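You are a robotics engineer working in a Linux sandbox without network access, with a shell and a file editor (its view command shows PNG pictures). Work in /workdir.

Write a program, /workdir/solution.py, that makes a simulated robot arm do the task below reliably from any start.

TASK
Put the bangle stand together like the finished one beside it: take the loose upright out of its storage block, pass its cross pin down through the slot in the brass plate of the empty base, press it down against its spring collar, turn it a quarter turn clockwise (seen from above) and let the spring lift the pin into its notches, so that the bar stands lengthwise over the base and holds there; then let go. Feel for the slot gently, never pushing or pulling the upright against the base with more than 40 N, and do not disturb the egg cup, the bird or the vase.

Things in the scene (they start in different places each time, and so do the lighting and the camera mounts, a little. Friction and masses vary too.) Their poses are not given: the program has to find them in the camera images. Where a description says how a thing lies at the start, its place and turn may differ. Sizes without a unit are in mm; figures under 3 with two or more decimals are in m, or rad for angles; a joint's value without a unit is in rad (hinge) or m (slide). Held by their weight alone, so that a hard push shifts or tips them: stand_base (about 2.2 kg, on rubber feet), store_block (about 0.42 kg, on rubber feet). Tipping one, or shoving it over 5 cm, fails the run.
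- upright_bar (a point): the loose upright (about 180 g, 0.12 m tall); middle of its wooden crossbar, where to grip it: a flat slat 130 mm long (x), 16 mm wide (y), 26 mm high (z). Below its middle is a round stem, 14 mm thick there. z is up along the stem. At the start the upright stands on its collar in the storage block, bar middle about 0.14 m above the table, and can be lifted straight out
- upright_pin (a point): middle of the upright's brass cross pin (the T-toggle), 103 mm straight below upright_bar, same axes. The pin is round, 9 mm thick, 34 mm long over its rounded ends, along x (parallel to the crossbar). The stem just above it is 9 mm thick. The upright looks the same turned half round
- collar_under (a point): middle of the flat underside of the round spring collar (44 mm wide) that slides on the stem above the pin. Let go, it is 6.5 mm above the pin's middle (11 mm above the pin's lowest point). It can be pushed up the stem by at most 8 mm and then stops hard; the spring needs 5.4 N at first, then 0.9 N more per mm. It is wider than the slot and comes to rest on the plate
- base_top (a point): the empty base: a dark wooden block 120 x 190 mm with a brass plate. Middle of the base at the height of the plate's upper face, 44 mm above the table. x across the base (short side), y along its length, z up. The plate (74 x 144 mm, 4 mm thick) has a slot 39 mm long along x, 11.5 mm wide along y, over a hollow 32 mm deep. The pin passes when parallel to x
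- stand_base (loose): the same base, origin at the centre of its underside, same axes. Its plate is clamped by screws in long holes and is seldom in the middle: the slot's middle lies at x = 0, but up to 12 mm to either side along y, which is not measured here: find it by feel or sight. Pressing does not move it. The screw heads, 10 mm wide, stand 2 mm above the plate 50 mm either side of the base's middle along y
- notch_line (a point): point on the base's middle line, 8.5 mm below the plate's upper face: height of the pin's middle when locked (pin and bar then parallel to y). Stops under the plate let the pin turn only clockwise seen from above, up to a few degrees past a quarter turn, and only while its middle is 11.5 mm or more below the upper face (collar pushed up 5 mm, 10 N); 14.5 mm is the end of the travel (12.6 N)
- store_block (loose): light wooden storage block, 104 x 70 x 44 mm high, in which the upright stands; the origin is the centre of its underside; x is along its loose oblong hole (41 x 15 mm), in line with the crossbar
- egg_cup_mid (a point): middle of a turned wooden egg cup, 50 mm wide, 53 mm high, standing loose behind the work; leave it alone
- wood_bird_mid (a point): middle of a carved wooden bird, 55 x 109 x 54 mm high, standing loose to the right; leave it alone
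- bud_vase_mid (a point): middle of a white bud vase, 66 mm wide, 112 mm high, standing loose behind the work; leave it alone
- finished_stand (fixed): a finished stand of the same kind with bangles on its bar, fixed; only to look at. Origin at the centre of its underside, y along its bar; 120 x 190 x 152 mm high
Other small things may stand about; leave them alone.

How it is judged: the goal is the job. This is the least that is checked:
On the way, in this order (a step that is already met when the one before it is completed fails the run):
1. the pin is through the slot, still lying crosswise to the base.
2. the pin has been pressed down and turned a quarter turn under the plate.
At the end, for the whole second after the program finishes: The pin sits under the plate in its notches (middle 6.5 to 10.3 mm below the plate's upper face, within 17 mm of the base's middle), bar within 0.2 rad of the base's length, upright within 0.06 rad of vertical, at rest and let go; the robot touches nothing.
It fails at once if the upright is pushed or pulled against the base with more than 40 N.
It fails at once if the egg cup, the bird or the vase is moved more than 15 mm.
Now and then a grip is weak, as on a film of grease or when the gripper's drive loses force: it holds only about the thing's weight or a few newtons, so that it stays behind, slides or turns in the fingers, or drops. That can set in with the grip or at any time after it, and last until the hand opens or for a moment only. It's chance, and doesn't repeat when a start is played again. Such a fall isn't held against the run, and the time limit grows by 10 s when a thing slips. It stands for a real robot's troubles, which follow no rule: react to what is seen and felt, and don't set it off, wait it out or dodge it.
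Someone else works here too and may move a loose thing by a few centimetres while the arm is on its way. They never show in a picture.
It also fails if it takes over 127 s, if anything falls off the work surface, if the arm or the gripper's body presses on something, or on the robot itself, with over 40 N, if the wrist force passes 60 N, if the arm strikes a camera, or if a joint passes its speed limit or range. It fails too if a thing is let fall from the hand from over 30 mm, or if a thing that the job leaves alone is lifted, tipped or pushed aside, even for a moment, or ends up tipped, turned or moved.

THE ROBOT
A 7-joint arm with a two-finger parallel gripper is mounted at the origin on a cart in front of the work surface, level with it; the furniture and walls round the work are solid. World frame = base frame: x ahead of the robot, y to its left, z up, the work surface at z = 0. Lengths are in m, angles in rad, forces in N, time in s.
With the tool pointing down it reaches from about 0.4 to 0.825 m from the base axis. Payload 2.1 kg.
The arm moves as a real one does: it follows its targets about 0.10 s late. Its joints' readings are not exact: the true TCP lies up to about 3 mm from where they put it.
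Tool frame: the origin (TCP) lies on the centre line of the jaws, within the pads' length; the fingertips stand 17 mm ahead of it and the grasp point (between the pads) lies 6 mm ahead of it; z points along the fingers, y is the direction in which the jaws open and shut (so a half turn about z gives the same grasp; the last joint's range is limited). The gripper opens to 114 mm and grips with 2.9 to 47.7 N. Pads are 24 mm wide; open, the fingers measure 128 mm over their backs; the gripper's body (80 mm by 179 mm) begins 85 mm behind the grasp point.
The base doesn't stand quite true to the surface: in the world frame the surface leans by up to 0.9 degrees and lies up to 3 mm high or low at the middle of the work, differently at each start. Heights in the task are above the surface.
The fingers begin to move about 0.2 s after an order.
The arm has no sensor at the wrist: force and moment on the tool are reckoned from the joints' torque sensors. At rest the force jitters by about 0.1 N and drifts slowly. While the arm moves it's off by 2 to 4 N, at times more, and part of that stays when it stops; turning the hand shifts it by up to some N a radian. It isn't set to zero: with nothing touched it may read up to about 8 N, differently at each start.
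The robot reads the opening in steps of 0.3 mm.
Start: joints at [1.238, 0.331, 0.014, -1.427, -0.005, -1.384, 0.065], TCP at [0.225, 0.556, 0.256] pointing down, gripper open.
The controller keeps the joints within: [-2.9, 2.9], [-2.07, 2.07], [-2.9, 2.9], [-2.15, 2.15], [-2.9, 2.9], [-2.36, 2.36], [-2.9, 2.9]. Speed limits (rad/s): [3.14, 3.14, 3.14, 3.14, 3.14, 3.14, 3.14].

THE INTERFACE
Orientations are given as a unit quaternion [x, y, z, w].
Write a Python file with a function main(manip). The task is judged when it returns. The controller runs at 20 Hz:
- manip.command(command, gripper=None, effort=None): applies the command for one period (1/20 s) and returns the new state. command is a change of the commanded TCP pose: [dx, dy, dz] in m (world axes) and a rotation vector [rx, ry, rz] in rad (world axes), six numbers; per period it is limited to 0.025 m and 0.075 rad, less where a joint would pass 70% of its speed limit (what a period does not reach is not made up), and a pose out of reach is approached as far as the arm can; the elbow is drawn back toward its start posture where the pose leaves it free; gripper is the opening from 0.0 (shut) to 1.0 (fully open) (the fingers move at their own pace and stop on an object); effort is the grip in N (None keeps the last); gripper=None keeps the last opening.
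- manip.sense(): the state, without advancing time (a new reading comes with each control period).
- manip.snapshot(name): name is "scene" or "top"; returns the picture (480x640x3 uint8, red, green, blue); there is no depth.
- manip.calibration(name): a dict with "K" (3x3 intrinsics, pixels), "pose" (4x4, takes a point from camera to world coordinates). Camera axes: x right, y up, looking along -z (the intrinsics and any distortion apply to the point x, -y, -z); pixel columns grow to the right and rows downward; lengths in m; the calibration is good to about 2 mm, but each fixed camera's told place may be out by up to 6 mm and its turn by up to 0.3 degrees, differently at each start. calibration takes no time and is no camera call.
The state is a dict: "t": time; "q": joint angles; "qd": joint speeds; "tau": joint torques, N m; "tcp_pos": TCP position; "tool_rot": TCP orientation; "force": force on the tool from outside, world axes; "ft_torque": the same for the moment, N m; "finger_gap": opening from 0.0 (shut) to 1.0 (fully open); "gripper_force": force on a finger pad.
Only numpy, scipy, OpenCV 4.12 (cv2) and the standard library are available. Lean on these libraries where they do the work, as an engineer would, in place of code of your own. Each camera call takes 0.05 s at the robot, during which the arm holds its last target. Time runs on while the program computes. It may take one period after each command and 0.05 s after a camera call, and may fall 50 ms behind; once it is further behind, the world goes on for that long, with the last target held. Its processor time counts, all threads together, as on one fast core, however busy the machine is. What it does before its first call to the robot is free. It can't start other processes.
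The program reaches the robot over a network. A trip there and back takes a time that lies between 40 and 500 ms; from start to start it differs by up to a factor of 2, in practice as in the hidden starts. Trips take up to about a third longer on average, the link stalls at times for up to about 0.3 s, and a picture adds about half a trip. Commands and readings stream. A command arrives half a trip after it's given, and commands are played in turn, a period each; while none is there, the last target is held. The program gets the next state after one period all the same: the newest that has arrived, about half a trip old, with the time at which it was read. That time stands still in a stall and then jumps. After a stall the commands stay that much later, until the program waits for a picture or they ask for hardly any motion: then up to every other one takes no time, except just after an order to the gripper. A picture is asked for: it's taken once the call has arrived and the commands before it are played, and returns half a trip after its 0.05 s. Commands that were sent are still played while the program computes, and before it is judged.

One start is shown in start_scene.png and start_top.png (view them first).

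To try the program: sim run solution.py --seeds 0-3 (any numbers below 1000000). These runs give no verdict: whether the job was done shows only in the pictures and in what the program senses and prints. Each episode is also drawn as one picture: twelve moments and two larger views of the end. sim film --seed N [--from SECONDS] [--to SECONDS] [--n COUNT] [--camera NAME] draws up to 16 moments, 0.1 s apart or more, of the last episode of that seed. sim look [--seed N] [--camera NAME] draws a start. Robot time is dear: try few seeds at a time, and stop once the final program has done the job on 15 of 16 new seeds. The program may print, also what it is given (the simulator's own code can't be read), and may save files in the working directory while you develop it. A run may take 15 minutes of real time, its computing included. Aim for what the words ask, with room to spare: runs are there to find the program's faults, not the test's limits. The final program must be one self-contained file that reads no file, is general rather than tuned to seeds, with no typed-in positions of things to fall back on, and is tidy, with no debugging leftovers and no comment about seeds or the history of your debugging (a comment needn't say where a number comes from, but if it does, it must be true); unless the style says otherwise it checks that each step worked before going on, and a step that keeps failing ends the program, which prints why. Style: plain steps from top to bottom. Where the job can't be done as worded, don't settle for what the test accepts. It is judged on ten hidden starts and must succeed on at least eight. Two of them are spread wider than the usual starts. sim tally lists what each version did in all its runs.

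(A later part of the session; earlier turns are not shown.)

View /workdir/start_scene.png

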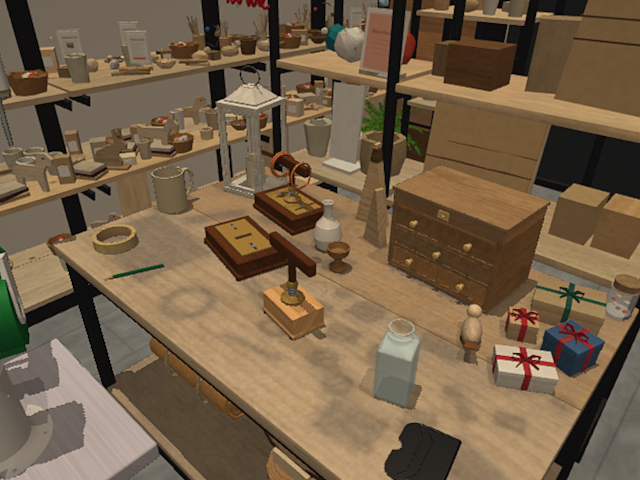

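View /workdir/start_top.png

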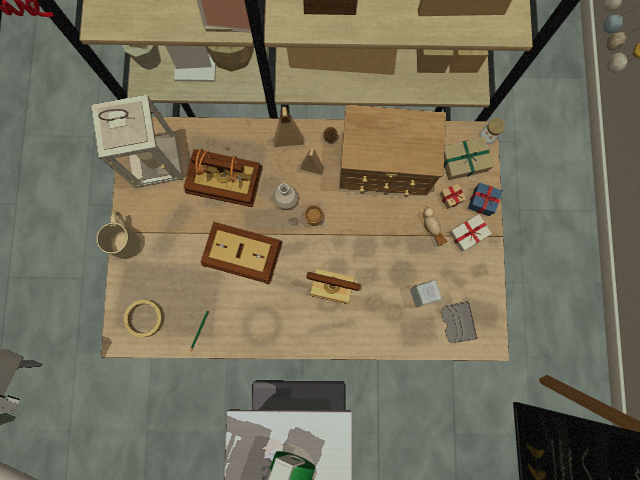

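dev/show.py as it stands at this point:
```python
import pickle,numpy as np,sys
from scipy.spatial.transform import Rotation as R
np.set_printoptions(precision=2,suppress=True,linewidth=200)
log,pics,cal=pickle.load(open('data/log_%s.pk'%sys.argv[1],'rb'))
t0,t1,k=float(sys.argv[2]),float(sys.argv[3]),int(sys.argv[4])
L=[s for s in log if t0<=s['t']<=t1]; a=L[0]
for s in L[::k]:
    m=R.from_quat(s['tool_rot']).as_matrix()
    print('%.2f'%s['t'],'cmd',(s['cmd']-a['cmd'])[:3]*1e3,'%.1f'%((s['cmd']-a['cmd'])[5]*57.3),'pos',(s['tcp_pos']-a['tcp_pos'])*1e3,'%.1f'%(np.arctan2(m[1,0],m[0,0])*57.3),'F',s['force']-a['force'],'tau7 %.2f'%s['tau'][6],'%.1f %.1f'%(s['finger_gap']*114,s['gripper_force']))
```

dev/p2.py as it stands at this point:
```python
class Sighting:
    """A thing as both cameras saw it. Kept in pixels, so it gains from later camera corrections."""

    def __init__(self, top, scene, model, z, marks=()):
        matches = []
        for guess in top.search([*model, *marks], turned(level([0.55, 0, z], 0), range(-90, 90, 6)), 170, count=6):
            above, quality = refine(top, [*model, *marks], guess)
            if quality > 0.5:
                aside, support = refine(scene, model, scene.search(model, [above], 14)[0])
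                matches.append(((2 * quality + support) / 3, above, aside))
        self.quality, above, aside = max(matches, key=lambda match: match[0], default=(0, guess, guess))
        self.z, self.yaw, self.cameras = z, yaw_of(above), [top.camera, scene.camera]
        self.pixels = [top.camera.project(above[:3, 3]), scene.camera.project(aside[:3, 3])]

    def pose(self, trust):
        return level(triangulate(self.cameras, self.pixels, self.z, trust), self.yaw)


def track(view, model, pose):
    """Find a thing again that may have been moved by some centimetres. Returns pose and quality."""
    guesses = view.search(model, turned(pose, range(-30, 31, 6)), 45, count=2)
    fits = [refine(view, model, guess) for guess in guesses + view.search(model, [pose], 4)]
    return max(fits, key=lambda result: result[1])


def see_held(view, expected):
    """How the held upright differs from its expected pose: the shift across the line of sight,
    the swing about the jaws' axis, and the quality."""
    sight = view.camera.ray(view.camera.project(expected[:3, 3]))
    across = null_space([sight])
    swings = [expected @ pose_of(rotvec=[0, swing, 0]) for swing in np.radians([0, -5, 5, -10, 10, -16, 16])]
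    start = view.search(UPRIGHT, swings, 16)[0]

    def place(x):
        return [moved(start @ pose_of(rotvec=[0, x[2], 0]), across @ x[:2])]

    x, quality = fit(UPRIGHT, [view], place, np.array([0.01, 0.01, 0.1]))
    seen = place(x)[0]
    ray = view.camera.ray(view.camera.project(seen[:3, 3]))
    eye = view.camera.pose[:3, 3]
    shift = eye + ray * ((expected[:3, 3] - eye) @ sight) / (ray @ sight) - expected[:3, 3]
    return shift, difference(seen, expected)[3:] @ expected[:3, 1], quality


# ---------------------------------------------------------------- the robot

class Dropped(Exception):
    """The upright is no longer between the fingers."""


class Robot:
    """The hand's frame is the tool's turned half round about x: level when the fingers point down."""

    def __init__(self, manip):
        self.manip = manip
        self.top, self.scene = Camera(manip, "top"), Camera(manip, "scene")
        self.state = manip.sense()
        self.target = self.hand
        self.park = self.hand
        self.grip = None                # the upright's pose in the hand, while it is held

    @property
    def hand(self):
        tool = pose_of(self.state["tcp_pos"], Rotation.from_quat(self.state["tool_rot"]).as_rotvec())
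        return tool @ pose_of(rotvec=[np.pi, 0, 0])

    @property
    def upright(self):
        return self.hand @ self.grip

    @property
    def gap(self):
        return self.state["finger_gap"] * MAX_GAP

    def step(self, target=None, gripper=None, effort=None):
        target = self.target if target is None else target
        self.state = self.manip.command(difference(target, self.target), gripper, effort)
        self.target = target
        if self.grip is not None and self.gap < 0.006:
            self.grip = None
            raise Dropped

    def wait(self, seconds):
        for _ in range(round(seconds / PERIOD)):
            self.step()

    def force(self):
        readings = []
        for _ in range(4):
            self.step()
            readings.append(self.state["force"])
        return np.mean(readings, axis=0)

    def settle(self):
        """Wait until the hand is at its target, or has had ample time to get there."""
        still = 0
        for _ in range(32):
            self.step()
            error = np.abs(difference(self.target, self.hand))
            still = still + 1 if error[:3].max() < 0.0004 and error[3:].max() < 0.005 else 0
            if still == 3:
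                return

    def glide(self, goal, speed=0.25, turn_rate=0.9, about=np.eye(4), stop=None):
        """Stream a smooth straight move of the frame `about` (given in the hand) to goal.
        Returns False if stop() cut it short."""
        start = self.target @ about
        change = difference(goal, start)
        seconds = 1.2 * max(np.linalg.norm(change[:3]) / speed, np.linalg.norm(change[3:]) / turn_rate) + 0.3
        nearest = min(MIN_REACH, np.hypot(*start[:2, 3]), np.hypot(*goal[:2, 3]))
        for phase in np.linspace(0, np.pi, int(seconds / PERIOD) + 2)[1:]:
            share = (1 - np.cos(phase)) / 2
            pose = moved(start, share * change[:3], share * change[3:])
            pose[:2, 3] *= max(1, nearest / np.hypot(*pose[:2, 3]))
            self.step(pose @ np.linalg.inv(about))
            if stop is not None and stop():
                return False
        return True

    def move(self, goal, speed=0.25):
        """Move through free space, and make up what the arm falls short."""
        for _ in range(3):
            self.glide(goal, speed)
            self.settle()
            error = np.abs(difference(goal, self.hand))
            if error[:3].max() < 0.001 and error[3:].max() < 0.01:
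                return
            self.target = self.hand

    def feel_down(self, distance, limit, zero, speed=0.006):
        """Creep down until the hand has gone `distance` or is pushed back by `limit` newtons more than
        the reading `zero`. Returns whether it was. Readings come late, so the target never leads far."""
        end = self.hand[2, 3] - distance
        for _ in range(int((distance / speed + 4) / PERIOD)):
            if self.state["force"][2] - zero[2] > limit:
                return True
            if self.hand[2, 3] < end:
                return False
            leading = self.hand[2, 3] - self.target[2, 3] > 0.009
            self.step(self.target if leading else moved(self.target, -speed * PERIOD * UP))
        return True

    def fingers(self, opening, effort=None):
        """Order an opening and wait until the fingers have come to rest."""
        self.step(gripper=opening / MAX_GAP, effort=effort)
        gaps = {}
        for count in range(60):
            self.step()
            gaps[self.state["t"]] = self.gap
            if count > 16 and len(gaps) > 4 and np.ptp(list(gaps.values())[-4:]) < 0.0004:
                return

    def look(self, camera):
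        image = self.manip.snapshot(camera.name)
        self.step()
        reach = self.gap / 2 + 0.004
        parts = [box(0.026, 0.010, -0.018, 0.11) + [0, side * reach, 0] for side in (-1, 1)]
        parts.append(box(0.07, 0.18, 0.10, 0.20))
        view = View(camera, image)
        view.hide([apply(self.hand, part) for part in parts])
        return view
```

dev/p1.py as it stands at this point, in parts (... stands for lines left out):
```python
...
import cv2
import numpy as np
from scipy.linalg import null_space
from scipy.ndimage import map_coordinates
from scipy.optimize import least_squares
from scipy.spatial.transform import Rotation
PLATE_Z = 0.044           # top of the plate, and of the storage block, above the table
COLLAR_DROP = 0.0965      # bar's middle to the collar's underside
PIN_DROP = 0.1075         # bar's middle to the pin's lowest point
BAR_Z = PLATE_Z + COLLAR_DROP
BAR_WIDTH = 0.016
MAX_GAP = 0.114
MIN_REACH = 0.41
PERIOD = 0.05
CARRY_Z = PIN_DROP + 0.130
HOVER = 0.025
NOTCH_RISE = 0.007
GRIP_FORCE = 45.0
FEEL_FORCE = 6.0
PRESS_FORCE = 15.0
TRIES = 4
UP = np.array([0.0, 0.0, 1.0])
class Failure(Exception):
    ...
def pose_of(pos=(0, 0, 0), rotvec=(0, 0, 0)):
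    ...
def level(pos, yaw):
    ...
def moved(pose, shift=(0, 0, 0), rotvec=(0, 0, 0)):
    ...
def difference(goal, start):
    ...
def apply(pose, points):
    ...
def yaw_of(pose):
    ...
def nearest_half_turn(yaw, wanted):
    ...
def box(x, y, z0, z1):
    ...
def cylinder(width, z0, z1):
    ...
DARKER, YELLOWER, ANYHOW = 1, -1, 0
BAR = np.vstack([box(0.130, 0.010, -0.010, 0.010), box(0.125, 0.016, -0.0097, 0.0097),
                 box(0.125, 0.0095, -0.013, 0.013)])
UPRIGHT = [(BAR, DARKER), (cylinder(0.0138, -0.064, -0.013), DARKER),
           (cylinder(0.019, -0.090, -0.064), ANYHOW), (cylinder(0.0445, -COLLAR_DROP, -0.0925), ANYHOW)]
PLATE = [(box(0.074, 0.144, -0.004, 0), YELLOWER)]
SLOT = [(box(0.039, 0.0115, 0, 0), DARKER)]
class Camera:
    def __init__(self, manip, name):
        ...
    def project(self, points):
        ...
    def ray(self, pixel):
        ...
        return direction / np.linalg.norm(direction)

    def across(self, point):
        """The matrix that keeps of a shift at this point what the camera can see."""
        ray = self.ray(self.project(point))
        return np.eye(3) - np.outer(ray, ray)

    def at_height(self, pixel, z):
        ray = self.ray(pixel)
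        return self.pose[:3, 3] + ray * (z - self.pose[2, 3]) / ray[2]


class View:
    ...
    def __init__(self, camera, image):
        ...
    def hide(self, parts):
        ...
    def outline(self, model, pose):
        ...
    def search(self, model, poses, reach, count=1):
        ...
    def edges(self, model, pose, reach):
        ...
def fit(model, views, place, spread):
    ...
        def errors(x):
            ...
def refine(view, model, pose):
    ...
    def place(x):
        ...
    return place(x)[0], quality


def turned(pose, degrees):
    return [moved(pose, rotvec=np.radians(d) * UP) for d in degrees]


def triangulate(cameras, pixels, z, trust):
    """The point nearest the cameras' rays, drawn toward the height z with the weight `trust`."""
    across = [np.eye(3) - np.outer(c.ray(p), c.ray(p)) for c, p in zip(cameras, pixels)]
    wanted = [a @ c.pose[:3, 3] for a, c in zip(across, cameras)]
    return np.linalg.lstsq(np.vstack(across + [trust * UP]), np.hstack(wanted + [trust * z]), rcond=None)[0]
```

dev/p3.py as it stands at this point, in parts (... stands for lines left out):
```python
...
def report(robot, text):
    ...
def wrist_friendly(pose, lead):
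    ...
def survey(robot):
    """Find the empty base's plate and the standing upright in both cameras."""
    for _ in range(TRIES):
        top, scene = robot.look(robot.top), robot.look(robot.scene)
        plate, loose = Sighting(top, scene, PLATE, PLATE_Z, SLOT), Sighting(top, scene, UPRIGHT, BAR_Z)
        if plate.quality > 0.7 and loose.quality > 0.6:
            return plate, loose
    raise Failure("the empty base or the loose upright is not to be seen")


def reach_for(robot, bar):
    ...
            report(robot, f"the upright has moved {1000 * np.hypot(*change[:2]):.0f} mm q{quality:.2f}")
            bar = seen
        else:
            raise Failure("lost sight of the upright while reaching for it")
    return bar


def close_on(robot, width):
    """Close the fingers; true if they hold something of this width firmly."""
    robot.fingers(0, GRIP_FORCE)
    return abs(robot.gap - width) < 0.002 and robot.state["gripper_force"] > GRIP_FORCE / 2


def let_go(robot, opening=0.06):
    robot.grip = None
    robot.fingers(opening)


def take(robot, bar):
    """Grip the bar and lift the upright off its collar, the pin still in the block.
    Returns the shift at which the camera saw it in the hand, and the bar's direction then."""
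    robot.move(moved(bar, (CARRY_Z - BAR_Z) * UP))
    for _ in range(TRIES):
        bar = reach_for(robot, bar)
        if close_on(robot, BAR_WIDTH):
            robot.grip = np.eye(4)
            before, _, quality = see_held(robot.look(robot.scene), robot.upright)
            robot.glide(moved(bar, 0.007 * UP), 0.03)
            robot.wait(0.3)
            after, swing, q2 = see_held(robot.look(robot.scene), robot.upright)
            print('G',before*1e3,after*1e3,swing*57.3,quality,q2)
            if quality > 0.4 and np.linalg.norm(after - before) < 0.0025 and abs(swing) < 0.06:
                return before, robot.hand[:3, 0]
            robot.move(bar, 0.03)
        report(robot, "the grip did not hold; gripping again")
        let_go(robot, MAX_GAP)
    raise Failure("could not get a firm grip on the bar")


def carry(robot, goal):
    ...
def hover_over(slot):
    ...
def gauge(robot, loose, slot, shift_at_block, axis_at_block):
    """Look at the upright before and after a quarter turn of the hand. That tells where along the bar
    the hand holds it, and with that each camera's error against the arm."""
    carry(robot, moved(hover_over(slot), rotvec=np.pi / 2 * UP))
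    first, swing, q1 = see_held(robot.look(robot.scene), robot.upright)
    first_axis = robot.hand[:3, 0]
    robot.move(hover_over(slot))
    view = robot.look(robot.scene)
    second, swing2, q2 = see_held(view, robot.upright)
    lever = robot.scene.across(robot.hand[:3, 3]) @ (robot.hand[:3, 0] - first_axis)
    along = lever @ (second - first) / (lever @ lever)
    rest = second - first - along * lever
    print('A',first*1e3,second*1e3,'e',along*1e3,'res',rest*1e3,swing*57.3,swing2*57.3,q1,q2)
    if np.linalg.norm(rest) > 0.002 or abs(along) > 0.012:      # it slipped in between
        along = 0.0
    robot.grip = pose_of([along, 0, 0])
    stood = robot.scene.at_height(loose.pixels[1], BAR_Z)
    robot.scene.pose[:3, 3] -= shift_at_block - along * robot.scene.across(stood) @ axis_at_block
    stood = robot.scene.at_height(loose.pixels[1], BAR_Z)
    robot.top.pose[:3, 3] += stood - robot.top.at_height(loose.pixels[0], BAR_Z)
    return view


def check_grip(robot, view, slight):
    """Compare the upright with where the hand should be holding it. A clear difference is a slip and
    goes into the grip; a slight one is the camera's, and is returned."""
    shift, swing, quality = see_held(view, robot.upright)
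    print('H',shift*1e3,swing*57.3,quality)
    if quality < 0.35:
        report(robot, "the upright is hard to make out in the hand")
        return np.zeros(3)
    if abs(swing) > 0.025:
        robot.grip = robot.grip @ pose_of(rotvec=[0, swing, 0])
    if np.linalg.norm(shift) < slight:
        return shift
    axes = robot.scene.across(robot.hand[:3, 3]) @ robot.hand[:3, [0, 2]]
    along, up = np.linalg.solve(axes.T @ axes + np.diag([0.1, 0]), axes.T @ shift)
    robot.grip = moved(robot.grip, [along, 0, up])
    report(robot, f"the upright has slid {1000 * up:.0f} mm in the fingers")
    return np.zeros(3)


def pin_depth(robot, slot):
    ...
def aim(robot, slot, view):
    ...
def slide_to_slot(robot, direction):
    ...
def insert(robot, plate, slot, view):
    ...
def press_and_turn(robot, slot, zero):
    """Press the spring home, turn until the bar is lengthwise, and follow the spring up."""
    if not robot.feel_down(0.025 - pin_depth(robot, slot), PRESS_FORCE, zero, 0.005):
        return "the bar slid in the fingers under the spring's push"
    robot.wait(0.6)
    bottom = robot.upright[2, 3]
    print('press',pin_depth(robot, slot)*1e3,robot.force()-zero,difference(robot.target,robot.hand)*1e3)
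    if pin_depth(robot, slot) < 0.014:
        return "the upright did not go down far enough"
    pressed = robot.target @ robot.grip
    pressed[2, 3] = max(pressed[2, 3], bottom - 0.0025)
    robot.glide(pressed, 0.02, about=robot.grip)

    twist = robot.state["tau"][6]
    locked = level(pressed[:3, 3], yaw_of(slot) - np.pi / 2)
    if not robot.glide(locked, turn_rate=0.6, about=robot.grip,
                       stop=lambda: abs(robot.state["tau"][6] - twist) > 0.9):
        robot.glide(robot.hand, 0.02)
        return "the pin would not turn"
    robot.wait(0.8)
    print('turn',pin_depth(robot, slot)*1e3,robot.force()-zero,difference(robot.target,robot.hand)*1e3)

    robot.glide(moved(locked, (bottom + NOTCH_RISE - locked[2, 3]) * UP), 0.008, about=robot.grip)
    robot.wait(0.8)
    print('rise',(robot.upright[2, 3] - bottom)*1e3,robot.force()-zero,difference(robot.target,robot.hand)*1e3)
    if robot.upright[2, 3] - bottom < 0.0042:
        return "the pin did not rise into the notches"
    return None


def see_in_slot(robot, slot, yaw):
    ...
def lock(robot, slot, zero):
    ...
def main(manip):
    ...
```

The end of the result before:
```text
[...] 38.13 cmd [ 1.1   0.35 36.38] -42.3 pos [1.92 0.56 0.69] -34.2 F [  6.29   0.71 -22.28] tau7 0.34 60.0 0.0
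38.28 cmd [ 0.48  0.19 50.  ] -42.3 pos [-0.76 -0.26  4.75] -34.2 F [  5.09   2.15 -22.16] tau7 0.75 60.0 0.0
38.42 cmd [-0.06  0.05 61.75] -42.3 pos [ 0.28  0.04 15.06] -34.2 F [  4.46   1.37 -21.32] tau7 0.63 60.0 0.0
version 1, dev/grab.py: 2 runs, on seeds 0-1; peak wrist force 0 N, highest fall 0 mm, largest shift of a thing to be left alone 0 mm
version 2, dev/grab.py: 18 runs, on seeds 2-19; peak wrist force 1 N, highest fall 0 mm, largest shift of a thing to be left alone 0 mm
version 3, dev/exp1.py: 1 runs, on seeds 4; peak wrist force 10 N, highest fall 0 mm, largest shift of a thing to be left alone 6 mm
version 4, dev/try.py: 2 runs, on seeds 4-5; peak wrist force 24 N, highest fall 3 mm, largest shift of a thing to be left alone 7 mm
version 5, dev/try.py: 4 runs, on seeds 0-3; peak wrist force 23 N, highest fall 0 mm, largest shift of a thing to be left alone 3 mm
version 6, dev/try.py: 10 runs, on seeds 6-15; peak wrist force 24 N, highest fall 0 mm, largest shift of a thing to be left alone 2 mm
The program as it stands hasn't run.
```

```bash
cd /workdir; cat > dev/kin.py <<'E'
import pickle,glob,numpy as np
from scipy.spatial.transform import Rotation as R
from scipy.optimize import least_squares
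np.set_printoptions(precision=4,suppress=True,linewidth=200)
S=[s for f in glob.glob('data/log_*.pk') for s in pickle.load(open(f,'rb'))[0][::15]]
q=np.array([s['q'] for s in S]); P=np.array([s['tcp_pos'] for s in S]); Q=R.from_quat([s['tool_rot'] for s in S])
print(q.min(0),q.max(0))
import itertools
def rots(q,sg):
    r=R.identity(len(q)); out=[]
    for i in range(7):
        r=r*R.from_rotvec(np.outer(q[:,i]*sg[i],[0,0,1] if i%2==0 else [0,1,0])); out.append(r)
    return out
best=[]
for sg in itertools.product((1,-1),repeat=6):
    sg=(1,)+sg; d=rots(q,sg)[-1].inv()*Q; best.append(((d*d.mean().inv()).magnitude().mean(),sg,d.mean().as_rotvec()))
best.sort(key=lambda x:x[0]); print(best[:3])
sg=best[0][1]; r=rots(q,sg)
A=np.concatenate([np.tile(np.eye(3),(len(q),1,1))]+[r[i].as_matrix() for i in range(7)],axis=2)
names=['%d%s'%(i,a) for i in range(8) for a in 'xyz']
for use in (['0z','2z','4z','6z'],['0z','1x','2z','3x','4z','5x','6z','6x','1y','3y','5y','7x','7y']):
    idx=[names.index(u) for u in use]; x,res,*_=np.linalg.lstsq(A[:,:,idx].reshape(-1,len(idx)),P.ravel(),rcond=None); print(dict(zip(use,x.round(4).tolist())),np.sqrt(res/len(P)))
E
python3 dev/kin.py
python3 - <<'E'
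import pickle,glob,numpy as np
for f in sorted(glob.glob('/workdir/data/log_*.pk')):
    L=pickle.load(open(f,'rb'))[0]
    w=[(round(s['t'],1),round(s['gripper_force'])) for s in L if abs(s['finger_gap']*114-15.8)<.5 and s['gripper_force']<40]
    print(f[-8:-3],w[:8])
E
```

```text
[-0.4115 -0.0273 -0.533  -1.9871 -0.0742 -1.3858 -2.4853] [ 1.2398  0.4782  0.2473 -1.3039  0.1388 -1.0126  2.4076]
[(np.float64(2.2038999662093437e-16), (1, 1, 1, -1, 1, -1, 1), array([0.    , 0.    , 3.1416])), (np.float64(0.006741367867289254), (1, -1, 1, 1, 1, 1, 1), array([-0.001 ,  0.001 ,  3.1416])), (np.float64(0.05139553009157064), (1, 1, 1, -1, -1, -1, 1), array([ 0.0027, -0.0124, -3.1229]))]
{'0z': -0.5209, '2z': 0.4312, '4z': 0.4584, '6z': -0.4575} [0.0377]
{'0z': 0.2136, '1x': 0.0, '2z': 0.475, '3x': -0.0, '4z': 0.4515, '5x': 0.0, '6z': 0.3232, '6x': 0.0, '1y': 0.0664, '3y': -0.0673, '5y': -0.0361, '7x': 0.0, '7y': -0.0} [0.]
09667 []
18059 []
20662 [(12.4, 6), (40.9, 19), (41.0, 10), (41.0, 10), (41.1, 10), (41.1, 10), (41.2, 10), (41.2, 10)]
28089 []
30007 []
39301 [(11.3, 5), (37.4, 16)]
49203 [(41.2, 15)]
50250 []
52882 [(42.3, 13)]
62156 [(13.1, 7)]
69055 []
87805 []
91037 []
94197 [(43.1, 15)]
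95523 [(37.0, 17)]
97871 []
```

```bash
cd /workdir; python3 - <<'E'
s=open('dev/p2.py').read()
a=s.index('class Sighting'); b=s.index('# ---------------------------------------------------------------- the robot')
s='''class Sighting:
    """A thing as both cameras saw it: searched for from above, borne out from the side. It is kept in
    pixels, so that it gains from later corrections to the cameras."""

    def __init__(self, top, scene, model, rest, degrees=range(-90, 90, 6), marks=()):
        """`rest` gives the thing's height and tilt; `marks` are parts that show only from above."""
        matches = []
        for guess in top.search([*model, *marks], turned(moved(rest, MID_REACH), degrees), 180, count=6):
            above, quality = refine(top, [*model, *marks], guess)
            aside, support = above, 0
            if quality > 0.4:
                aside, support = refine(scene, model, scene.search(model, [above], 22)[0])
            matches.append(((2 * quality + support) / 3, above, aside))
        self.quality, self.above, aside = max(matches, key=lambda match: match[0])
        self.cameras = [top.camera, scene.camera]
        self.pixels = [top.camera.project(self.above[:3, 3]), scene.camera.project(aside[:3, 3])]

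    def pose(self, trust):
        """Triangulated, and drawn toward the resting height with the weight `trust`."""
        across = [np.eye(3) - np.outer(c.ray(p), c.ray(p)) for c, p in zip(self.cameras, self.pixels)]
        wanted = [a @ c.pose[:3, 3] for a, c in zip(across, self.cameras)] + [trust * self.above[2, 3]]
        point = np.linalg.lstsq(np.vstack(across + [trust * UP]), np.hstack(wanted), rcond=None)[0]
        return moved(self.above, point - self.above[:3, 3])

    def agree(self):
        """Shift both cameras so that they see the thing in one place, at its resting height."""
        pose = self.pose(TRUST_HEIGHT)
        pose[2, 3] = self.above[2, 3]
        for camera, pixel in zip(self.cameras, self.pixels):
            camera.pose[:3, 3] += pose[:3, 3] - camera.at_height(pixel, pose[2, 3])
        return pose


def track(view, model, pose):
    """Find a thing again that may have been moved by some centimetres. Returns pose and quality."""
    guesses = view.search(model, turned(pose, range(-30, 31, 6)), 45, count=2)
    fits = [refine(view, model, guess) for guess in guesses + view.search(model, [pose], 4)]
    return max(fits, key=lambda result: result[1])


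def see_held(view, hand, grip, degrees=range(-20, 21, 5)):
    """How the upright differs from where `grip` puts it in the hand: its shift across the line of sight,
    its swing about the jaws' axis (searched over `degrees`), and the quality."""
    def swung(angle):
        return hand @ pose_of(rotvec=[0, angle, 0]) @ grip

    camera = view.camera
    start = view.search(UPRIGHT, [swung(angle) for angle in np.radians(degrees)], 16)[0]
    swing = difference(start, swung(0))[3:] @ hand[:3, 1]
    shift = camera.shift_between(swung(swing)[:3, 3], start[:3, 3])
    across = null_space([camera.ray(camera.project(start[:3, 3]))])
    x, quality = fit(UPRIGHT, [view], lambda x: [moved(swung(swing + x[2]), shift + across @ x[:2])],
                     np.array([0.01, 0.01, 0.1]))
    return shift + across @ x[:2], swing + x[2], quality


def see_fallen(views, guess):
    """The full pose of a fallen upright, which may be propped up at either end."""
    fits = []
    for tilt in np.radians([0, -15, -30, 15, 30]):
        start = guess @ pose_of(rotvec=[tilt, 0, 0])
        x, quality = fit(UPRIGHT, views, lambda x: [moved(start, x[:3], x[3:])] * len(views),
                         np.array([0.01, 0.01, 0.01, 0.3, 0.3, 0.3]))
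        fits.append((moved(start, x[:3], x[3:]), quality))
    return max(fits, key=lambda result: result[1])


'''+s[b:]
open('dev/p2.py','w').write(s)
s=open('dev/p1.py').read()
s=s[:s.index('def triangulate')]
s=s.replace("    def at_height(",'''    def shift_between(self, start, point):
        """The shift across the line of sight that makes start appear where point does."""
        eye = self.pose[:3, 3]
        sight = start - eye
        return (point - eye) * (sight @ sight) / ((point - eye) @ sight) - sight

    def at_height(''')
s=s.replace("TRIES = 4\n","""TRIES = 4
TRUST_HEIGHT = 1.5
MID_REACH = np.array([0.55, 0.0, 0.0])
STEM_WIDTH = 0.014
STEM_GRIP = 0.040
FINGERTIP = 0.017
WRIST = 0.323
""")
open('dev/p1.py','w').write(s)

s=open('dev/p3.py').read()
s=s.replace("see_held(robot.look(robot.scene), robot.upright)","see_held(robot.look(robot.scene), robot.hand, robot.grip)").replace("see_held(view, robot.upright)","see_held(view, robot.hand, robot.grip)")
s=s.replace("robot.grip = robot.grip @ pose_of(rotvec=[0, swing, 0])","robot.grip = pose_of(rotvec=[0, swing, 0]) @ robot.grip")
s=s.replace("plate, loose = Sighting(top, scene, PLATE, PLATE_Z, SLOT), Sighting(top, scene, UPRIGHT, BAR_Z)","plate = Sighting(top, scene, PLATE, pose_of(PLATE_Z * UP), marks=SLOT)\n        loose = Sighting(top, scene, UPRIGHT, pose_of(BAR_Z * UP))")
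s=s.replace("""stop=lambda: abs(robot.state["tau"][6] - twist) > 0.9):""","""stop=lambda: abs(robot.state["tau"][6] - twist) > 1.8 or not holds(robot, BAR_WIDTH)):""")
a=s.index('def close_on'); b=s.index('def let_go')
s=s[:a]+'''def holds(robot, width):
    """Whether the fingers squeeze something of this width firmly."""
    return abs(robot.gap - width) < 0.002 and robot.state["gripper_force"] > GRIP_FORCE / 2


def close_on(robot, width):
    robot.fingers(0, GRIP_FORCE)
    return holds(robot, width)


'''+s[b:]
s=s[:s.index('def main(')]+'''def swing_to(robot, goal):
    """Move the upright hand to goal, turning it the way round that the last joint's range allows."""
    def from_bearing(pose):
        return (yaw_of(pose) - np.arctan2(pose[1, 3], pose[0, 3]) + np.pi) % (2 * np.pi) - np.pi

    if abs(from_bearing(goal) - from_bearing(robot.target)) > 2:
        middle = (goal[:3, 3] + robot.target[:3, 3]) / 2
        robot.glide(level(middle, np.arctan2(middle[1], middle[0])))
    robot.glide(goal)


def withdraw(robot):
    """Go back to where the arm hides nothing."""
    here = robot.target
    robot.glide(level([*here[:2, 3], robot.park[2, 3]], yaw_of(here)))
    swing_to(robot, robot.park)
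    robot.fingers(MAX_GAP)


def pick_fallen(robot, fallen):
    """Pinch the stem from above and raise it, so that the upright hinges on its collar; then grip firmly."""
    stem = apply(fallen, -STEM_GRIP * UP)
    jaws = fallen[:3, 0] * np.sign(np.cross(stem, fallen[:3, 0])[2])
    hand = pose_of(stem, Rotation.align_vectors([jaws, UP], np.eye(3)[1:], [np.inf, 1])[0].as_rotvec())
    robot.step(gripper=0.04 / MAX_GAP)
    swing_to(robot, moved(hand, (CARRY_Z - stem[2]) * UP))
    robot.move(moved(hand, 0.014 * UP), 0.15)
    if robot.feel_down(0.010, FEEL_FORCE, robot.force()):
        robot.move(moved(robot.hand, 0.002 * UP), 0.02)
    robot.fingers(0, 0)
    print('pinch',robot.gap*1e3,robot.state['gripper_force'],robot.hand[:3,3]*1e3,stem*1e3)
    if abs(robot.gap - STEM_WIDTH) > 0.003:
        raise Dropped
    grip = np.linalg.inv(moved(hand, (robot.hand[2, 3] - hand[2, 3]) * UP)) @ fallen
    robot.glide(moved(robot.target, 0.042 * UP - 0.030 * fallen[:3, 2] * [1, 1, 0]), 0.04)
    robot.fingers(0, GRIP_FORCE)
    robot.grip = grip
    robot.move(moved(robot.target, (CARRY_Z - 0.03 - robot.target[2, 3]) * UP), 0.12)
    shift, swing, quality = see_held(robot.look(robot.scene), robot.hand, grip, range(-65, 66, 5))
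    robot.grip = pose_of(rotvec=[0, swing, 0]) @ grip
    print('hinged',shift*1e3,swing*57.3,quality,np.degrees(np.arcsin(robot.upright[2,2])))
    if robot.upright[2, 2] < 0.4:
        raise Failure("the fallen upright would not hinge up in the fingers")


def lean_over(robot, slot):
    """Stand the upright, held by its stem, over the slot by leaning the hand to the side that suits the arm."""
    def reach(slot):
        wrist = apply(hover_over(slot) @ np.linalg.inv(robot.grip), WRIST * UP)
        return abs(np.hypot(*wrist[:2]) - 0.58)

    slot = min(turned(slot, [0, 180]), key=reach)
    hand = hover_over(slot) @ np.linalg.inv(robot.grip)
    swing_to(robot, level([*hand[:2, 3], robot.target[2, 3]], yaw_of(hand)))
    robot.glide(moved(hand, 0.04 * UP))
    robot.move(hand, 0.1)
    return slot


def main(manip):
    np.set_printoptions(precision=1, suppress=True, formatter={'float': '{:.1f}'.format})
    import builtins
    globals()['print'] = lambda *a: builtins.print(*['%.2f' % x if isinstance(x, float) else x for x in a])
    robot = Robot(manip)
    try:
        plate, loose = survey(robot)
        bar = wrist_friendly(loose.agree(), 1.0)
        seen_in_hand = take(robot, bar)
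        report(robot, "holding the upright")
        slot = wrist_friendly(plate.pose(TRUST_HEIGHT), 0.0)
        try:
            view = gauge(robot, loose, slot, *seen_in_hand)
            slot, zero = insert(robot, plate, slot, view)
        except Dropped:
            report(robot, "dropped")
            withdraw(robot)
            top, scene = robot.look(robot.top), robot.look(robot.scene)
            lying = Sighting(top, scene, UPRIGHT, pose_of(0.009 * UP, [1.71, 0, 0]), range(0, 360, 6))
            fallen, q = see_fallen([top, scene], lying.pose(0.2))
            report(robot, f'fallen {lying.quality:.2f} {q:.2f} {fallen[:3,3]*1e3} {fallen[:3,2]*100} {fallen[:3,0]*100}')
            pick_fallen(robot, fallen)
            slot = lean_over(robot, slot)
            slot, zero = insert(robot, plate, slot, robot.look(robot.scene))
            robot.feel_down(0.010 - pin_depth(robot, slot), 4, zero)
            let_go(robot, 0.04)
            robot.glide(robot.target @ pose_of(0.07 * UP), 0.1)
            slot = wrist_friendly(slot, 0.0)
            robot.glide(level([*robot.target[:2, 3], CARRY_Z], yaw_of(robot.target)))
            swing_to(robot, level([*slot[:2, 3], CARRY_Z], yaw_of(slot)))
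        lock(robot, slot, zero)
        report(robot, "done: the upright is locked and let go")
    except Failure as why:
        report(robot, f"stopped: {why}")
'''
open('dev/p3.py','w').write(s)
E
cat > dev/inject.py <<'E'

_inner = main
def main(manip):
    class Fault:
        n=0; armed=True; g=None; held=0
        def command(s,c,gripper=None,effort=None):
            st=manip.sense()
            if s.armed and st['finger_gap']<0.2 and st['tcp_pos'][2]>0.2: s.held+=1
            if s.armed and s.held>=DELAY: s.armed=False; s.n=9; gripper=0.25
            elif s.n>0:
                s.n-=1
                if s.n==0: gripper=0.0
            return manip.command(c,gripper,effort)
        def sense(s): return manip.sense()
        def calibration(s,n): return manip.calibration(n)
        def snapshot(s,n): return manip.snapshot(n)
    _inner(Fault())
E
cat dev/p1.py dev/p2.py dev/p3.py dev/wrap.py <(echo DELAY=25) dev/inject.py > dev/drop.py; sim run dev/drop.py --seeds 7,10
```

```text
seed 7: stopped at 44.52 s: the program stopped with an error, or used up its computing time (44.52 s, 2.65 s of it while the program computed)
  peaks (forces smoothed over 0.04 s; joint_speed as a share of its limit): {'wrist_N': 42.64, 'joint_speed': 0.71}
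  printed:
    Traceback (most recent call last):
      File "/workdir/dev/drop.py", line 761, in main
        view = gauge(robot, loose, slot, *seen_in_hand)
      File "/workdir/dev/drop.py", line 525, in gauge
        carry(robot, moved(hover_over(slot), rotvec=np.pi / 2 * UP))
        ~~~~~^^^^^^^^^^^^^^^^^^^^^^^^^^^^^^^^^^^^^^^^^^^^^^^^^^^^^^^
      File "/workdir/dev/drop.py", line 514, in carry
        robot.glide(moved(goal, (CARRY_Z - goal[2, 3]) * UP), about=about)
        ~~~~~~~~~~~^^^^^^^^^^^^^^^^^^^^^^^^^^^^^^^^^^^^^^^^^^^^^^^^^^^^^^^
      File "/workdir/dev/drop.py", line 384, in glide
        self.step(pose @ np.linalg.inv(about))
        ~~~~~~~~~^^^^^^^^^^^^^^^^^^^^^^^^^^^^^
      File "/workdir/dev/drop.py", line 350, in step
        raise Dropped
    program.Dropped
    
    During handling of the above exception, another exception occurred:
    
    Traceback (most recent call last):
      File "/workdir/dev/drop.py", line 817, in main
        _inner(Fault())
        ~~~~~~^^^^^^^^^
      File "/workdir/dev/drop.py", line 798, in main
        try: _main(p)
             ~~~~~^^^
      File "/workdir/dev/drop.py", line 770, in main
        pick_fallen(robot, fallen)
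        ~~~~~~~~~~~^^^^^^^^^^^^^^^
      File "/workdir/dev/drop.py", line 722, in pick_fallen
        raise Dropped
    program.Dropped
    log 39301
    G [0.2 -0.2 0.0] [0.2 0.1 0.4] -0.84 0.81 0.75
     13.1 s  holding the upright
     16.2 s  dropped
     23.2 s  fallen 0.82 0.76 [275.6 -114.8 -1.6] [-92.7 -32.1 -19.2] [32.1 -94.6 3.1]
    pinch 23.26 6.95 [323.7 -112.6 27.4] [312.7 -101.9 6.1]
seed 10: ran (43.58 s, 2.33 s of it while the program computed)
  peaks (forces smoothed over 0.04 s; joint_speed as a share of its limit): {'wrist_N': 22.14, 'joint_speed': 0.32}
  printed:
    log 62156
    G [-0.0 -0.3 -0.3] [-1.2 -0.4 -2.0] -0.95 0.81 0.73
     14.8 s  holding the upright
     18.0 s  dropped
     24.0 s  fallen 0.81 0.70 [334.4 92.0 18.8] [-50.8 86.1 2.5] [-86.1 -50.8 0.9]
    pinch 13.78 2.90 [353.7 57.8 24.0] [354.7 57.6 17.8]
    hinged [9.1 -12.4 -12.7] -17.65 0.06 -16.16
     42.1 s  stopped: the fallen upright would not hinge up in the fingers
seed 7 drawn, picture: /workdir/pics/film_39_7.png
seed 10 drawn, picture: /workdir/pics/film_39_10.png
2 run
```

View /workdir/pics/film_39_10.png

```bash
cd /workdir; sim film --seed 7 --from 15.2 --to 17 --n 12; python3 dev/show.py 62156 31 42 5;  python3 dev/show.py 39301 27 45 10
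```

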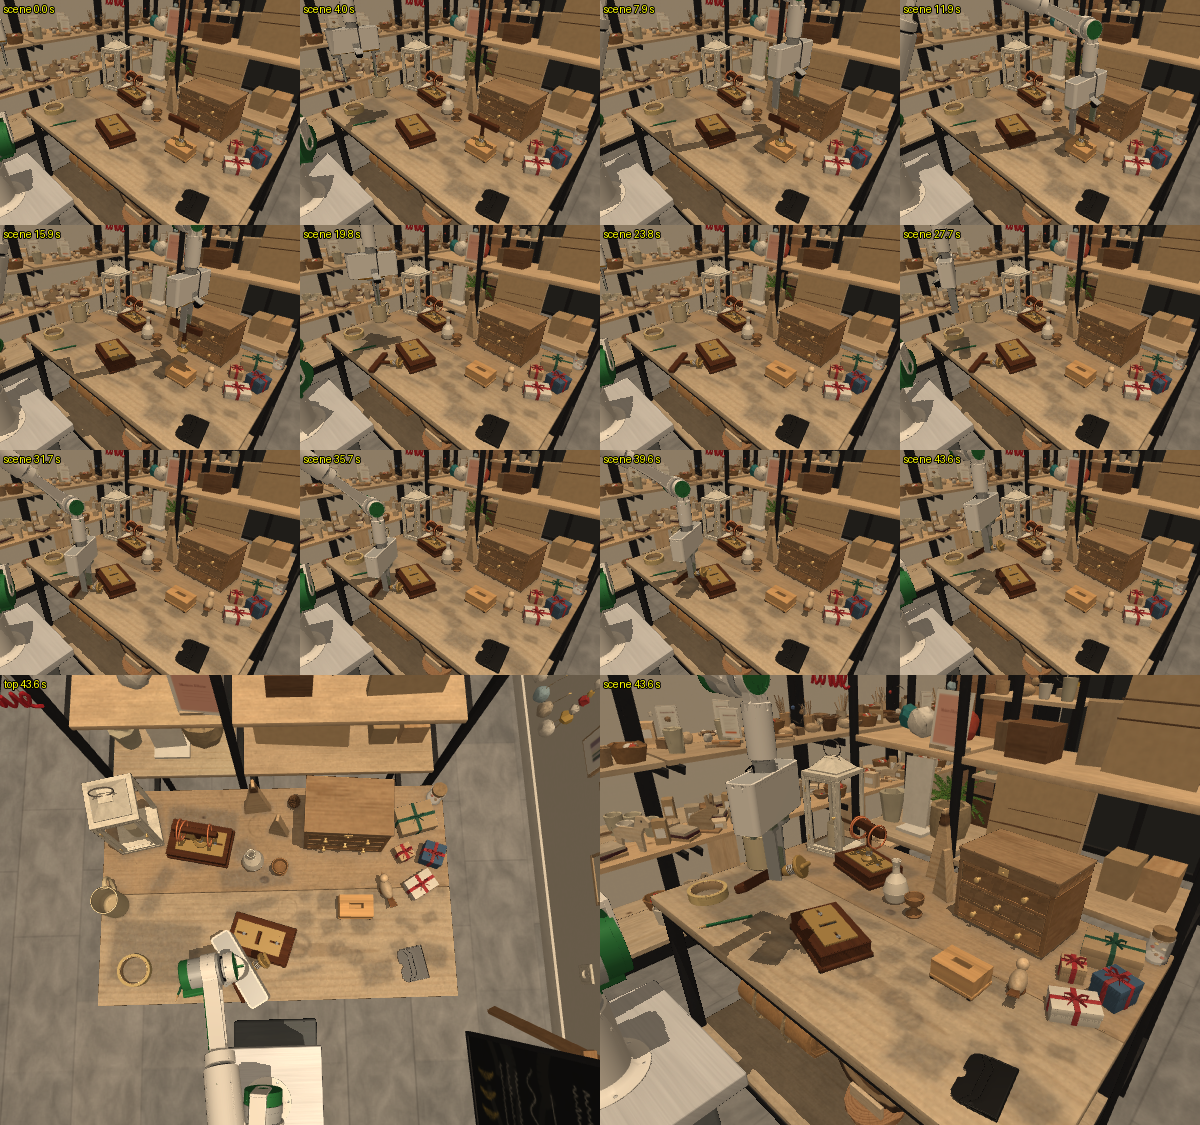

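```text
picture: /workdir/pics/part_0_7.png
31.02 cmd [0. 0. 0.] 0.0 pos [0. 0. 0.] -59.3 F [0. 0. 0.] tau7 -1.21 39.9 0.0
31.27 cmd [0. 0. 0.] 0.0 pos [ 0.07 -0.3   0.15] -59.4 F [-0.01  0.61 -1.03] tau7 -1.31 39.9 0.0
31.52 cmd [ 0.   0.  -0.9] 0.0 pos [-0.14 -0.44  0.08] -59.5 F [ 0.35  0.39 -1.62] tau7 -1.25 39.9 0.0
31.77 cmd [ 0.   0.  -2.4] 0.0 pos [-0.32 -0.39 -0.59] -59.5 F [ 1.07  0.59 -1.44] tau7 -1.42 39.9 0.0
32.02 cmd [ 0.   0.  -3.9] 0.0 pos [-0.22 -0.44 -2.12] -59.5 F [ 2.65 -0.61 -1.9 ] tau7 -1.19 39.9 0.0
32.27 cmd [ 0.   0.  -5.4] 0.0 pos [-0.17 -0.45 -3.32] -59.5 F [ 1.7  -1.13 -2.26] tau7 -1.08 39.9 0.0
32.52 cmd [ 0.   0.  -6.9] 0.0 pos [-0.13 -0.45 -4.81] -59.5 F [ 0.2  -1.62 -1.7 ] tau7 -0.95 39.9 0.0
32.68 cmd [ 0.   0.  -8.4] 0.0 pos [-0.11 -0.44 -5.8 ] -59.5 F [-0.9  -1.07 -0.77] tau7 -1.08 39.9 0.0
33.02 cmd [ 0.   0.  -9.9] 0.0 pos [-0.07 -0.43 -7.53] -59.5 F [-0.55 -1.44  0.33] tau7 -1.06 39.9 0.0
33.27 cmd [  0.    0.  -11.4] 0.0 pos [-0.05 -0.42 -8.98] -59.5 F [-1.76 -1.57 -0.56] tau7 -0.90 39.9 0.0
33.52 cmd [  0.     0.   -12.52] -0.0 pos [-0.09 -0.44 -9.76] -59.5 F [-2.02 -0.16 11.01] tau7 -0.96 39.9 5.7
33.77 cmd [  0.02   0.03 -10.22] -0.0 pos [-0.08 -0.46 -9.89] -59.5 F [-2.77 -0.12 20.5 ] tau7 -0.88 39.9 10.7
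34.02 cmd [ 0.04  0.05 -7.92] -0.0 pos [-0.09 -0.44 -9.74] -59.6 F [-0.43 -1.41  9.29] tau7 -0.80 39.9 5.0
34.27 cmd [ 0.04  0.05 -7.84] -0.0 pos [-0.85 -0.99 -9.32] -59.5 F [ 0.46 -3.31 -1.1 ] tau7 -0.58 39.9 0.0
34.52 cmd [ 0.04  0.05 -7.84] -0.0 pos [-1.23 -1.01 -8.52] -59.5 F [ 0.94 -3.49 -1.87] tau7 -0.56 39.9 0.0
34.77 cmd [ 0.04  0.05 -7.84] -0.0 pos [-1.11 -0.85 -8.22] -59.5 F [ 1.16 -3.26 -1.89] tau7 -0.66 39.9 0.0
35.02 cmd [ 0.04  0.05 -7.84] -0.0 pos [-0.33 -0.53 -7.84] -59.5 F [ 0.51 -2.73 -1.41] tau7 -0.67 39.9 0.0
35.26 cmd [ 0.04  0.05 -7.84] -0.0 pos [-0.11 -0.45 -7.74] -59.5 F [ 0.22 -2.87 -1.56] tau7 -0.59 39.9 0.0
35.52 cmd [ 0.04  0.05 -7.84] -0.0 pos [-0.07 -0.32 -7.72] -59.5 F [-0.23 -2.8  -1.38] tau7 -0.64 36.2 0.0
35.77 cmd [ 0.04  0.05 -7.84] -0.0 pos [-1.13 -0.26 -7.67] -59.5 F [ 1.27 -1.76 -2.65] tau7 -0.93 13.8 2.9
36.02 cmd [ 0.04  0.05 -7.84] -0.0 pos [-1.13 -0.25 -7.67] -59.5 F [ 1.06 -1.71 -1.99] tau7 -0.89 13.8 2.9
36.27 cmd [ 0.72 -1.09 -5.97] -0.0 pos [-1.13 -0.25 -7.67] -59.5 F [ 1.06 -1.67 -1.9 ] tau7 -0.96 13.8 2.9
36.52 cmd [ 2.63 -4.33 -0.71] -0.0 pos [-0.12 -1.18 -6.43] -59.5 F [-0.59 -1.78 -3.75] tau7 -0.83 13.8 2.9
36.77 cmd [ 5.43 -9.08  7.01] -0.0 pos [ 2.14 -4.31 -1.36] -59.6 F [ 1.39 -0.9  -4.19] tau7 -1.10 13.8 2.9
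37.02 cmd [  8.62 -14.51  15.83] -0.0 pos [ 2.27 -8.16  5.45] -59.7 F [-2.7   0.01 -4.32] tau7 -1.08 14.1 2.8
37.27 cmd [ 11.65 -19.64  24.17] -0.0 pos [  7.6  -14.01  14.85] -59.5 F [-3.    1.35 -5.39] tau7 -1.47 14.9 3.0
37.52 cmd [ 13.97 -23.57  30.56] -0.0 pos [  8.61 -17.9   22.6 ] -59.5 F [-4.74  1.99 -4.77] tau7 -1.23 14.9 3.1
37.77 cmd [ 15.16 -25.6   33.86] -0.0 pos [ 17.   -24.85  30.99] -59.2 F [ 0.13  1.3  -4.63] tau7 -1.54 13.8 2.9
38.02 cmd [ 15.27 -25.78  34.16] -0.0 pos [ 15.37 -25.63  33.94] -59.3 F [ 0.71 -0.   -6.31] tau7 -1.27 13.8 2.9
38.27 cmd [ 15.27 -25.78  34.16] -0.0 pos [ 16.27 -26.37  34.36] -59.4 F [-0.01 -0.4  -6.45] tau7 -1.10 13.2 45.0
38.52 cmd [ 15.27 -25.78  34.16] -0.0 pos [ 15.66 -26.35  34.36] -59.5 F [-0.44 -0.26 -6.29] tau7 -1.11 13.2 45.0
38.77 cmd [ 15.27 -25.78  34.16] -0.0 pos [ 15.41 -26.32  34.36] -59.5 F [-0.08 -1.2  -6.61] tau7 -0.96 13.2 45.0
39.02 cmd [ 15.27 -25.78  38.67] -0.0 pos [ 15.33 -26.31  34.36] -59.5 F [ 0.12 -0.92 -6.45] tau7 -1.00 13.2 45.0
39.27 cmd [ 15.27 -25.78  56.02] -0.0 pos [ 14.85 -27.07  37.63] -59.6 F [-1.37 -0.88 -5.91] tau7 -1.02 13.2 45.0
39.52 cmd [ 15.27 -25.78  83.05] -0.0 pos [ 15.09 -26.64  53.72] -59.6 F [ 0.78 -2.   -6.39] tau7 -0.99 13.2 45.0
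39.77 cmd [ 15.27 -25.78 114.41] -0.0 pos [ 15.14 -26.25  79.84] -59.5 F [ 1.34 -0.72 -6.06] tau7 -1.06 13.2 45.0
40.02 cmd [ 15.27 -25.78 143.89] -0.0 pos [ 15.08 -26.23 110.85] -59.6 F [ 0.99 -2.2  -6.84] tau7 -0.86 13.2 45.0
40.27 cmd [ 15.27 -25.78 165.65] -0.0 pos [ 15.04 -26.32 140.73] -59.7 F [ 0.61 -1.22 -5.21] tau7 -0.94 13.2 45.0
40.52 cmd [ 15.27 -25.78 175.38] -0.0 pos [ 15.08 -26.35 163.58] -59.6 F [ 1.41 -2.56 -4.58] tau7 -0.83 13.2 45.0
40.77 cmd [ 15.27 -25.78 175.67] -0.0 pos [ 15.15 -26.29 174.8 ] -59.6 F [-0.89 -0.9  -4.13] tau7 -0.97 13.2 45.0
41.02 cmd [ 15.27 -25.78 175.67] -0.0 pos [ 15.4  -27.47 176.38] -59.7 F [ 0.11 -0.97 -4.81] tau7 -0.98 13.2 45.0
41.27 cmd [ 15.27 -25.78 175.67] -0.0 pos [ 16.3  -25.99 176.94] -59.5 F [-0.63 -2.62 -4.84] tau7 -0.74 13.2 45.0
41.52 cmd [ 15.27 -25.78 175.67] -0.0 pos [ 15.82 -26.05 176.42] -59.5 F [ 0.06 -2.03 -4.46] tau7 -0.85 13.2 45.0
27.02 cmd [0. 0. 0.] 0.0 pos [0. 0. 0.] 39.6 F [0. 0. 0.] tau7 -0.11 39.9 0.0
27.52 cmd [  17.1  -129.3    -2.41] -8.9 pos [  47.44 -132.72   -5.78] 29.5 F [-0.07  2.24 -0.12] tau7 -0.06 39.9 0.0
28.02 cmd [   4.89 -198.37   -3.82] -14.1 pos [  46.23 -239.37   -6.97] 22.1 F [1.66 0.86 1.58] tau7 -0.16 39.9 0.0
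28.52 cmd [   1.67 -208.84   -9.13] -15.0 pos [  37.55 -278.59   -6.54] 18.8 F [1.49 1.55 2.29] tau7 -0.18 39.9 0.0
29.02 cmd [   1.67 -208.84  -60.84] -15.0 pos [  37.96 -280.14  -27.75] 18.7 F [ 2.61 -0.08  0.74] tau7 -0.36 39.9 0.0
29.52 cmd [   1.67 -208.84 -141.58] -15.0 pos [  37.29 -280.27  -97.6 ] 18.6 F [1.83 0.02 2.22] tau7 -0.13 39.9 0.0
30.02 cmd [   1.67 -208.84 -206.23] -15.0 pos [  37.73 -274.04 -163.89] 19.1 F [ 1.4  -0.66  2.87] tau7 -0.31 39.9 0.0
30.52 cmd [   1.67 -208.84 -221.49] -15.0 pos [  39.59 -277.   -207.48] 18.8 F [0.74 0.51 2.22] tau7 -0.27 39.9 0.0
31.02 cmd [   1.67 -208.84 -221.49] -15.0 pos [  41.28 -278.3  -206.66] 18.8 F [ 1.44 -0.35  0.04] tau7 -0.15 39.9 0.0
31.52 cmd [   1.67 -208.84 -221.49] -15.0 pos [  41.17 -279.98 -206.23] 18.6 F [2.18 0.08 0.11] tau7 -0.26 39.9 0.0
32.02 cmd [   1.56 -208.82 -222.02] -15.0 pos [  41.   -280.08 -206.26] 18.6 F [1.66 0.43 1.09] tau7 -0.24 39.9 0.0
32.52 cmd [  -2.09 -208.37 -239.11] -14.8 pos [  45.51 -282.86 -214.09] 18.6 F [ 0.07 -0.38  2.56] tau7 -0.17 39.9 0.0
33.02 cmd [  -2.09 -208.37 -239.11] -14.8 pos [  45.51 -283.23 -216.52] 19.1 F [ 0.71  4.41 18.89] tau7 -0.22 39.9 7.9
33.52 cmd [  -2.09 -208.37 -239.11] -14.8 pos [  45.51 -283.23 -216.52] 19.1 F [ 0.71  4.44 18.97] tau7 -0.22 39.9 7.9
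34.02 cmd [  -2.09 -208.37 -239.11] -14.8 pos [  45.51 -283.23 -216.51] 19.1 F [ 0.74  4.34 18.92] tau7 -0.25 39.9 7.9
34.52 cmd [ -10.35 -204.75 -246.46] -15.2 pos [  45.62 -283.21 -216.94] 19.0 F [-1.37  6.35 29.99] tau7 -0.12 39.9 13.4
35.02 cmd [ -10.35 -204.75 -246.46] -15.2 pos [  45.74 -283.19 -216.99] 18.8 F [-4.19  7.72 30.64] tau7 -0.08 39.9 13.9
35.52 cmd [ -10.35 -204.75 -246.46] -15.2 pos [  45.74 -283.2  -216.99] 18.8 F [-4.04  7.42 30.63] tau7 -0.15 39.9 13.9
36.02 cmd [ -10.35 -204.75 -246.46] -15.2 pos [  45.74 -283.19 -216.99] 18.8 F [-4.15  7.46 30.53] tau7 -0.16 39.9 13.9
36.52 cmd [ -10.35 -204.75 -248.26] -15.2 pos [  45.77 -283.18 -217.  ] 18.7 F [-3.77  7.74 30.82] tau7 -0.22 39.9 14.0
37.02 cmd [ -10.35 -204.75 -251.26] -15.2 pos [  45.81 -283.24 -217.18] 18.7 F [-6.34  9.94 35.31] tau7 -0.24 39.9 16.4
37.52 cmd [ -10.32 -204.79 -247.92] -15.2 pos [  45.83 -283.28 -217.44] 18.7 F [-7.16 11.84 41.91] tau7 -0.29 39.9 19.5
38.02 cmd [ -10.29 -204.81 -244.72] -15.3 pos [  45.82 -283.2  -216.95] 18.4 F [-2.15  8.68 26.94] tau7 -0.12 39.9 14.3
38.52 cmd [ -10.29 -204.81 -244.72] -15.3 pos [  45.82 -283.19 -216.89] 18.4 F [-2.17  8.52 26.34] tau7 -0.11 39.9 14.2
39.02 cmd [ -10.29 -204.81 -244.72] -15.3 pos [  45.82 -283.19 -216.89] 18.4 F [-1.89  8.78 26.42] tau7 -0.13 39.9 14.2
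39.52 cmd [ -10.29 -204.81 -244.66] -15.2 pos [  45.82 -283.19 -216.89] 18.4 F [-2.08  8.53 26.4 ] tau7 -0.14 39.9 14.2
40.02 cmd [ -10.29 -204.88 -243.08] -15.0 pos [  45.78 -283.19 -216.87] 18.6 F [-2.58  7.86 25.13] tau7 -0.26 39.9 13.5
40.52 cmd [ -10.29 -204.88 -243.08] -15.0 pos [  45.76 -283.2  -216.84] 18.6 F [-2.01  7.67 24.18] tau7 -0.30 39.9 13.3
41.02 cmd [ -10.29 -204.88 -243.08] -15.0 pos [  45.76 -283.2  -216.84] 18.6 F [-2.07  7.62 23.98] tau7 -0.33 39.9 13.3
41.52 cmd [ -10.29 -204.88 -243.02] -15.0 pos [  45.76 -283.2  -216.84] 18.6 F [-1.97  7.68 24.06] tau7 -0.23 39.9 13.3
42.02 cmd [ -10.24 -204.93 -241.49] -15.0 pos [  45.75 -283.19 -216.69] 18.7 F [-2.4   5.94 18.3 ] tau7 -0.33 39.9 11.6
42.52 cmd [ -10.24 -204.93 -241.49] -15.0 pos [  45.78 -283.17 -216.67] 18.6 F [-2.37  5.47 17.77] tau7 -0.28 39.9 11.4
43.02 cmd [ -10.24 -204.93 -241.49] -15.0 pos [  45.78 -283.17 -216.67] 18.6 F [-2.64  5.53 17.72] tau7 -0.17 39.9 11.4
43.36 cmd [ -10.24 -204.93 -241.49] -15.0 pos [  45.78 -283.17 -216.67] 18.6 F [-2.52  5.63 17.66] tau7 -0.24 39.9 11.4
44.02 cmd [ -10.24 -204.93 -241.49] -15.0 pos [  46.08 -283.7  -216.67] 18.3 F [-2.5   4.24 17.2 ] tau7 -0.28 38.5 10.3
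```

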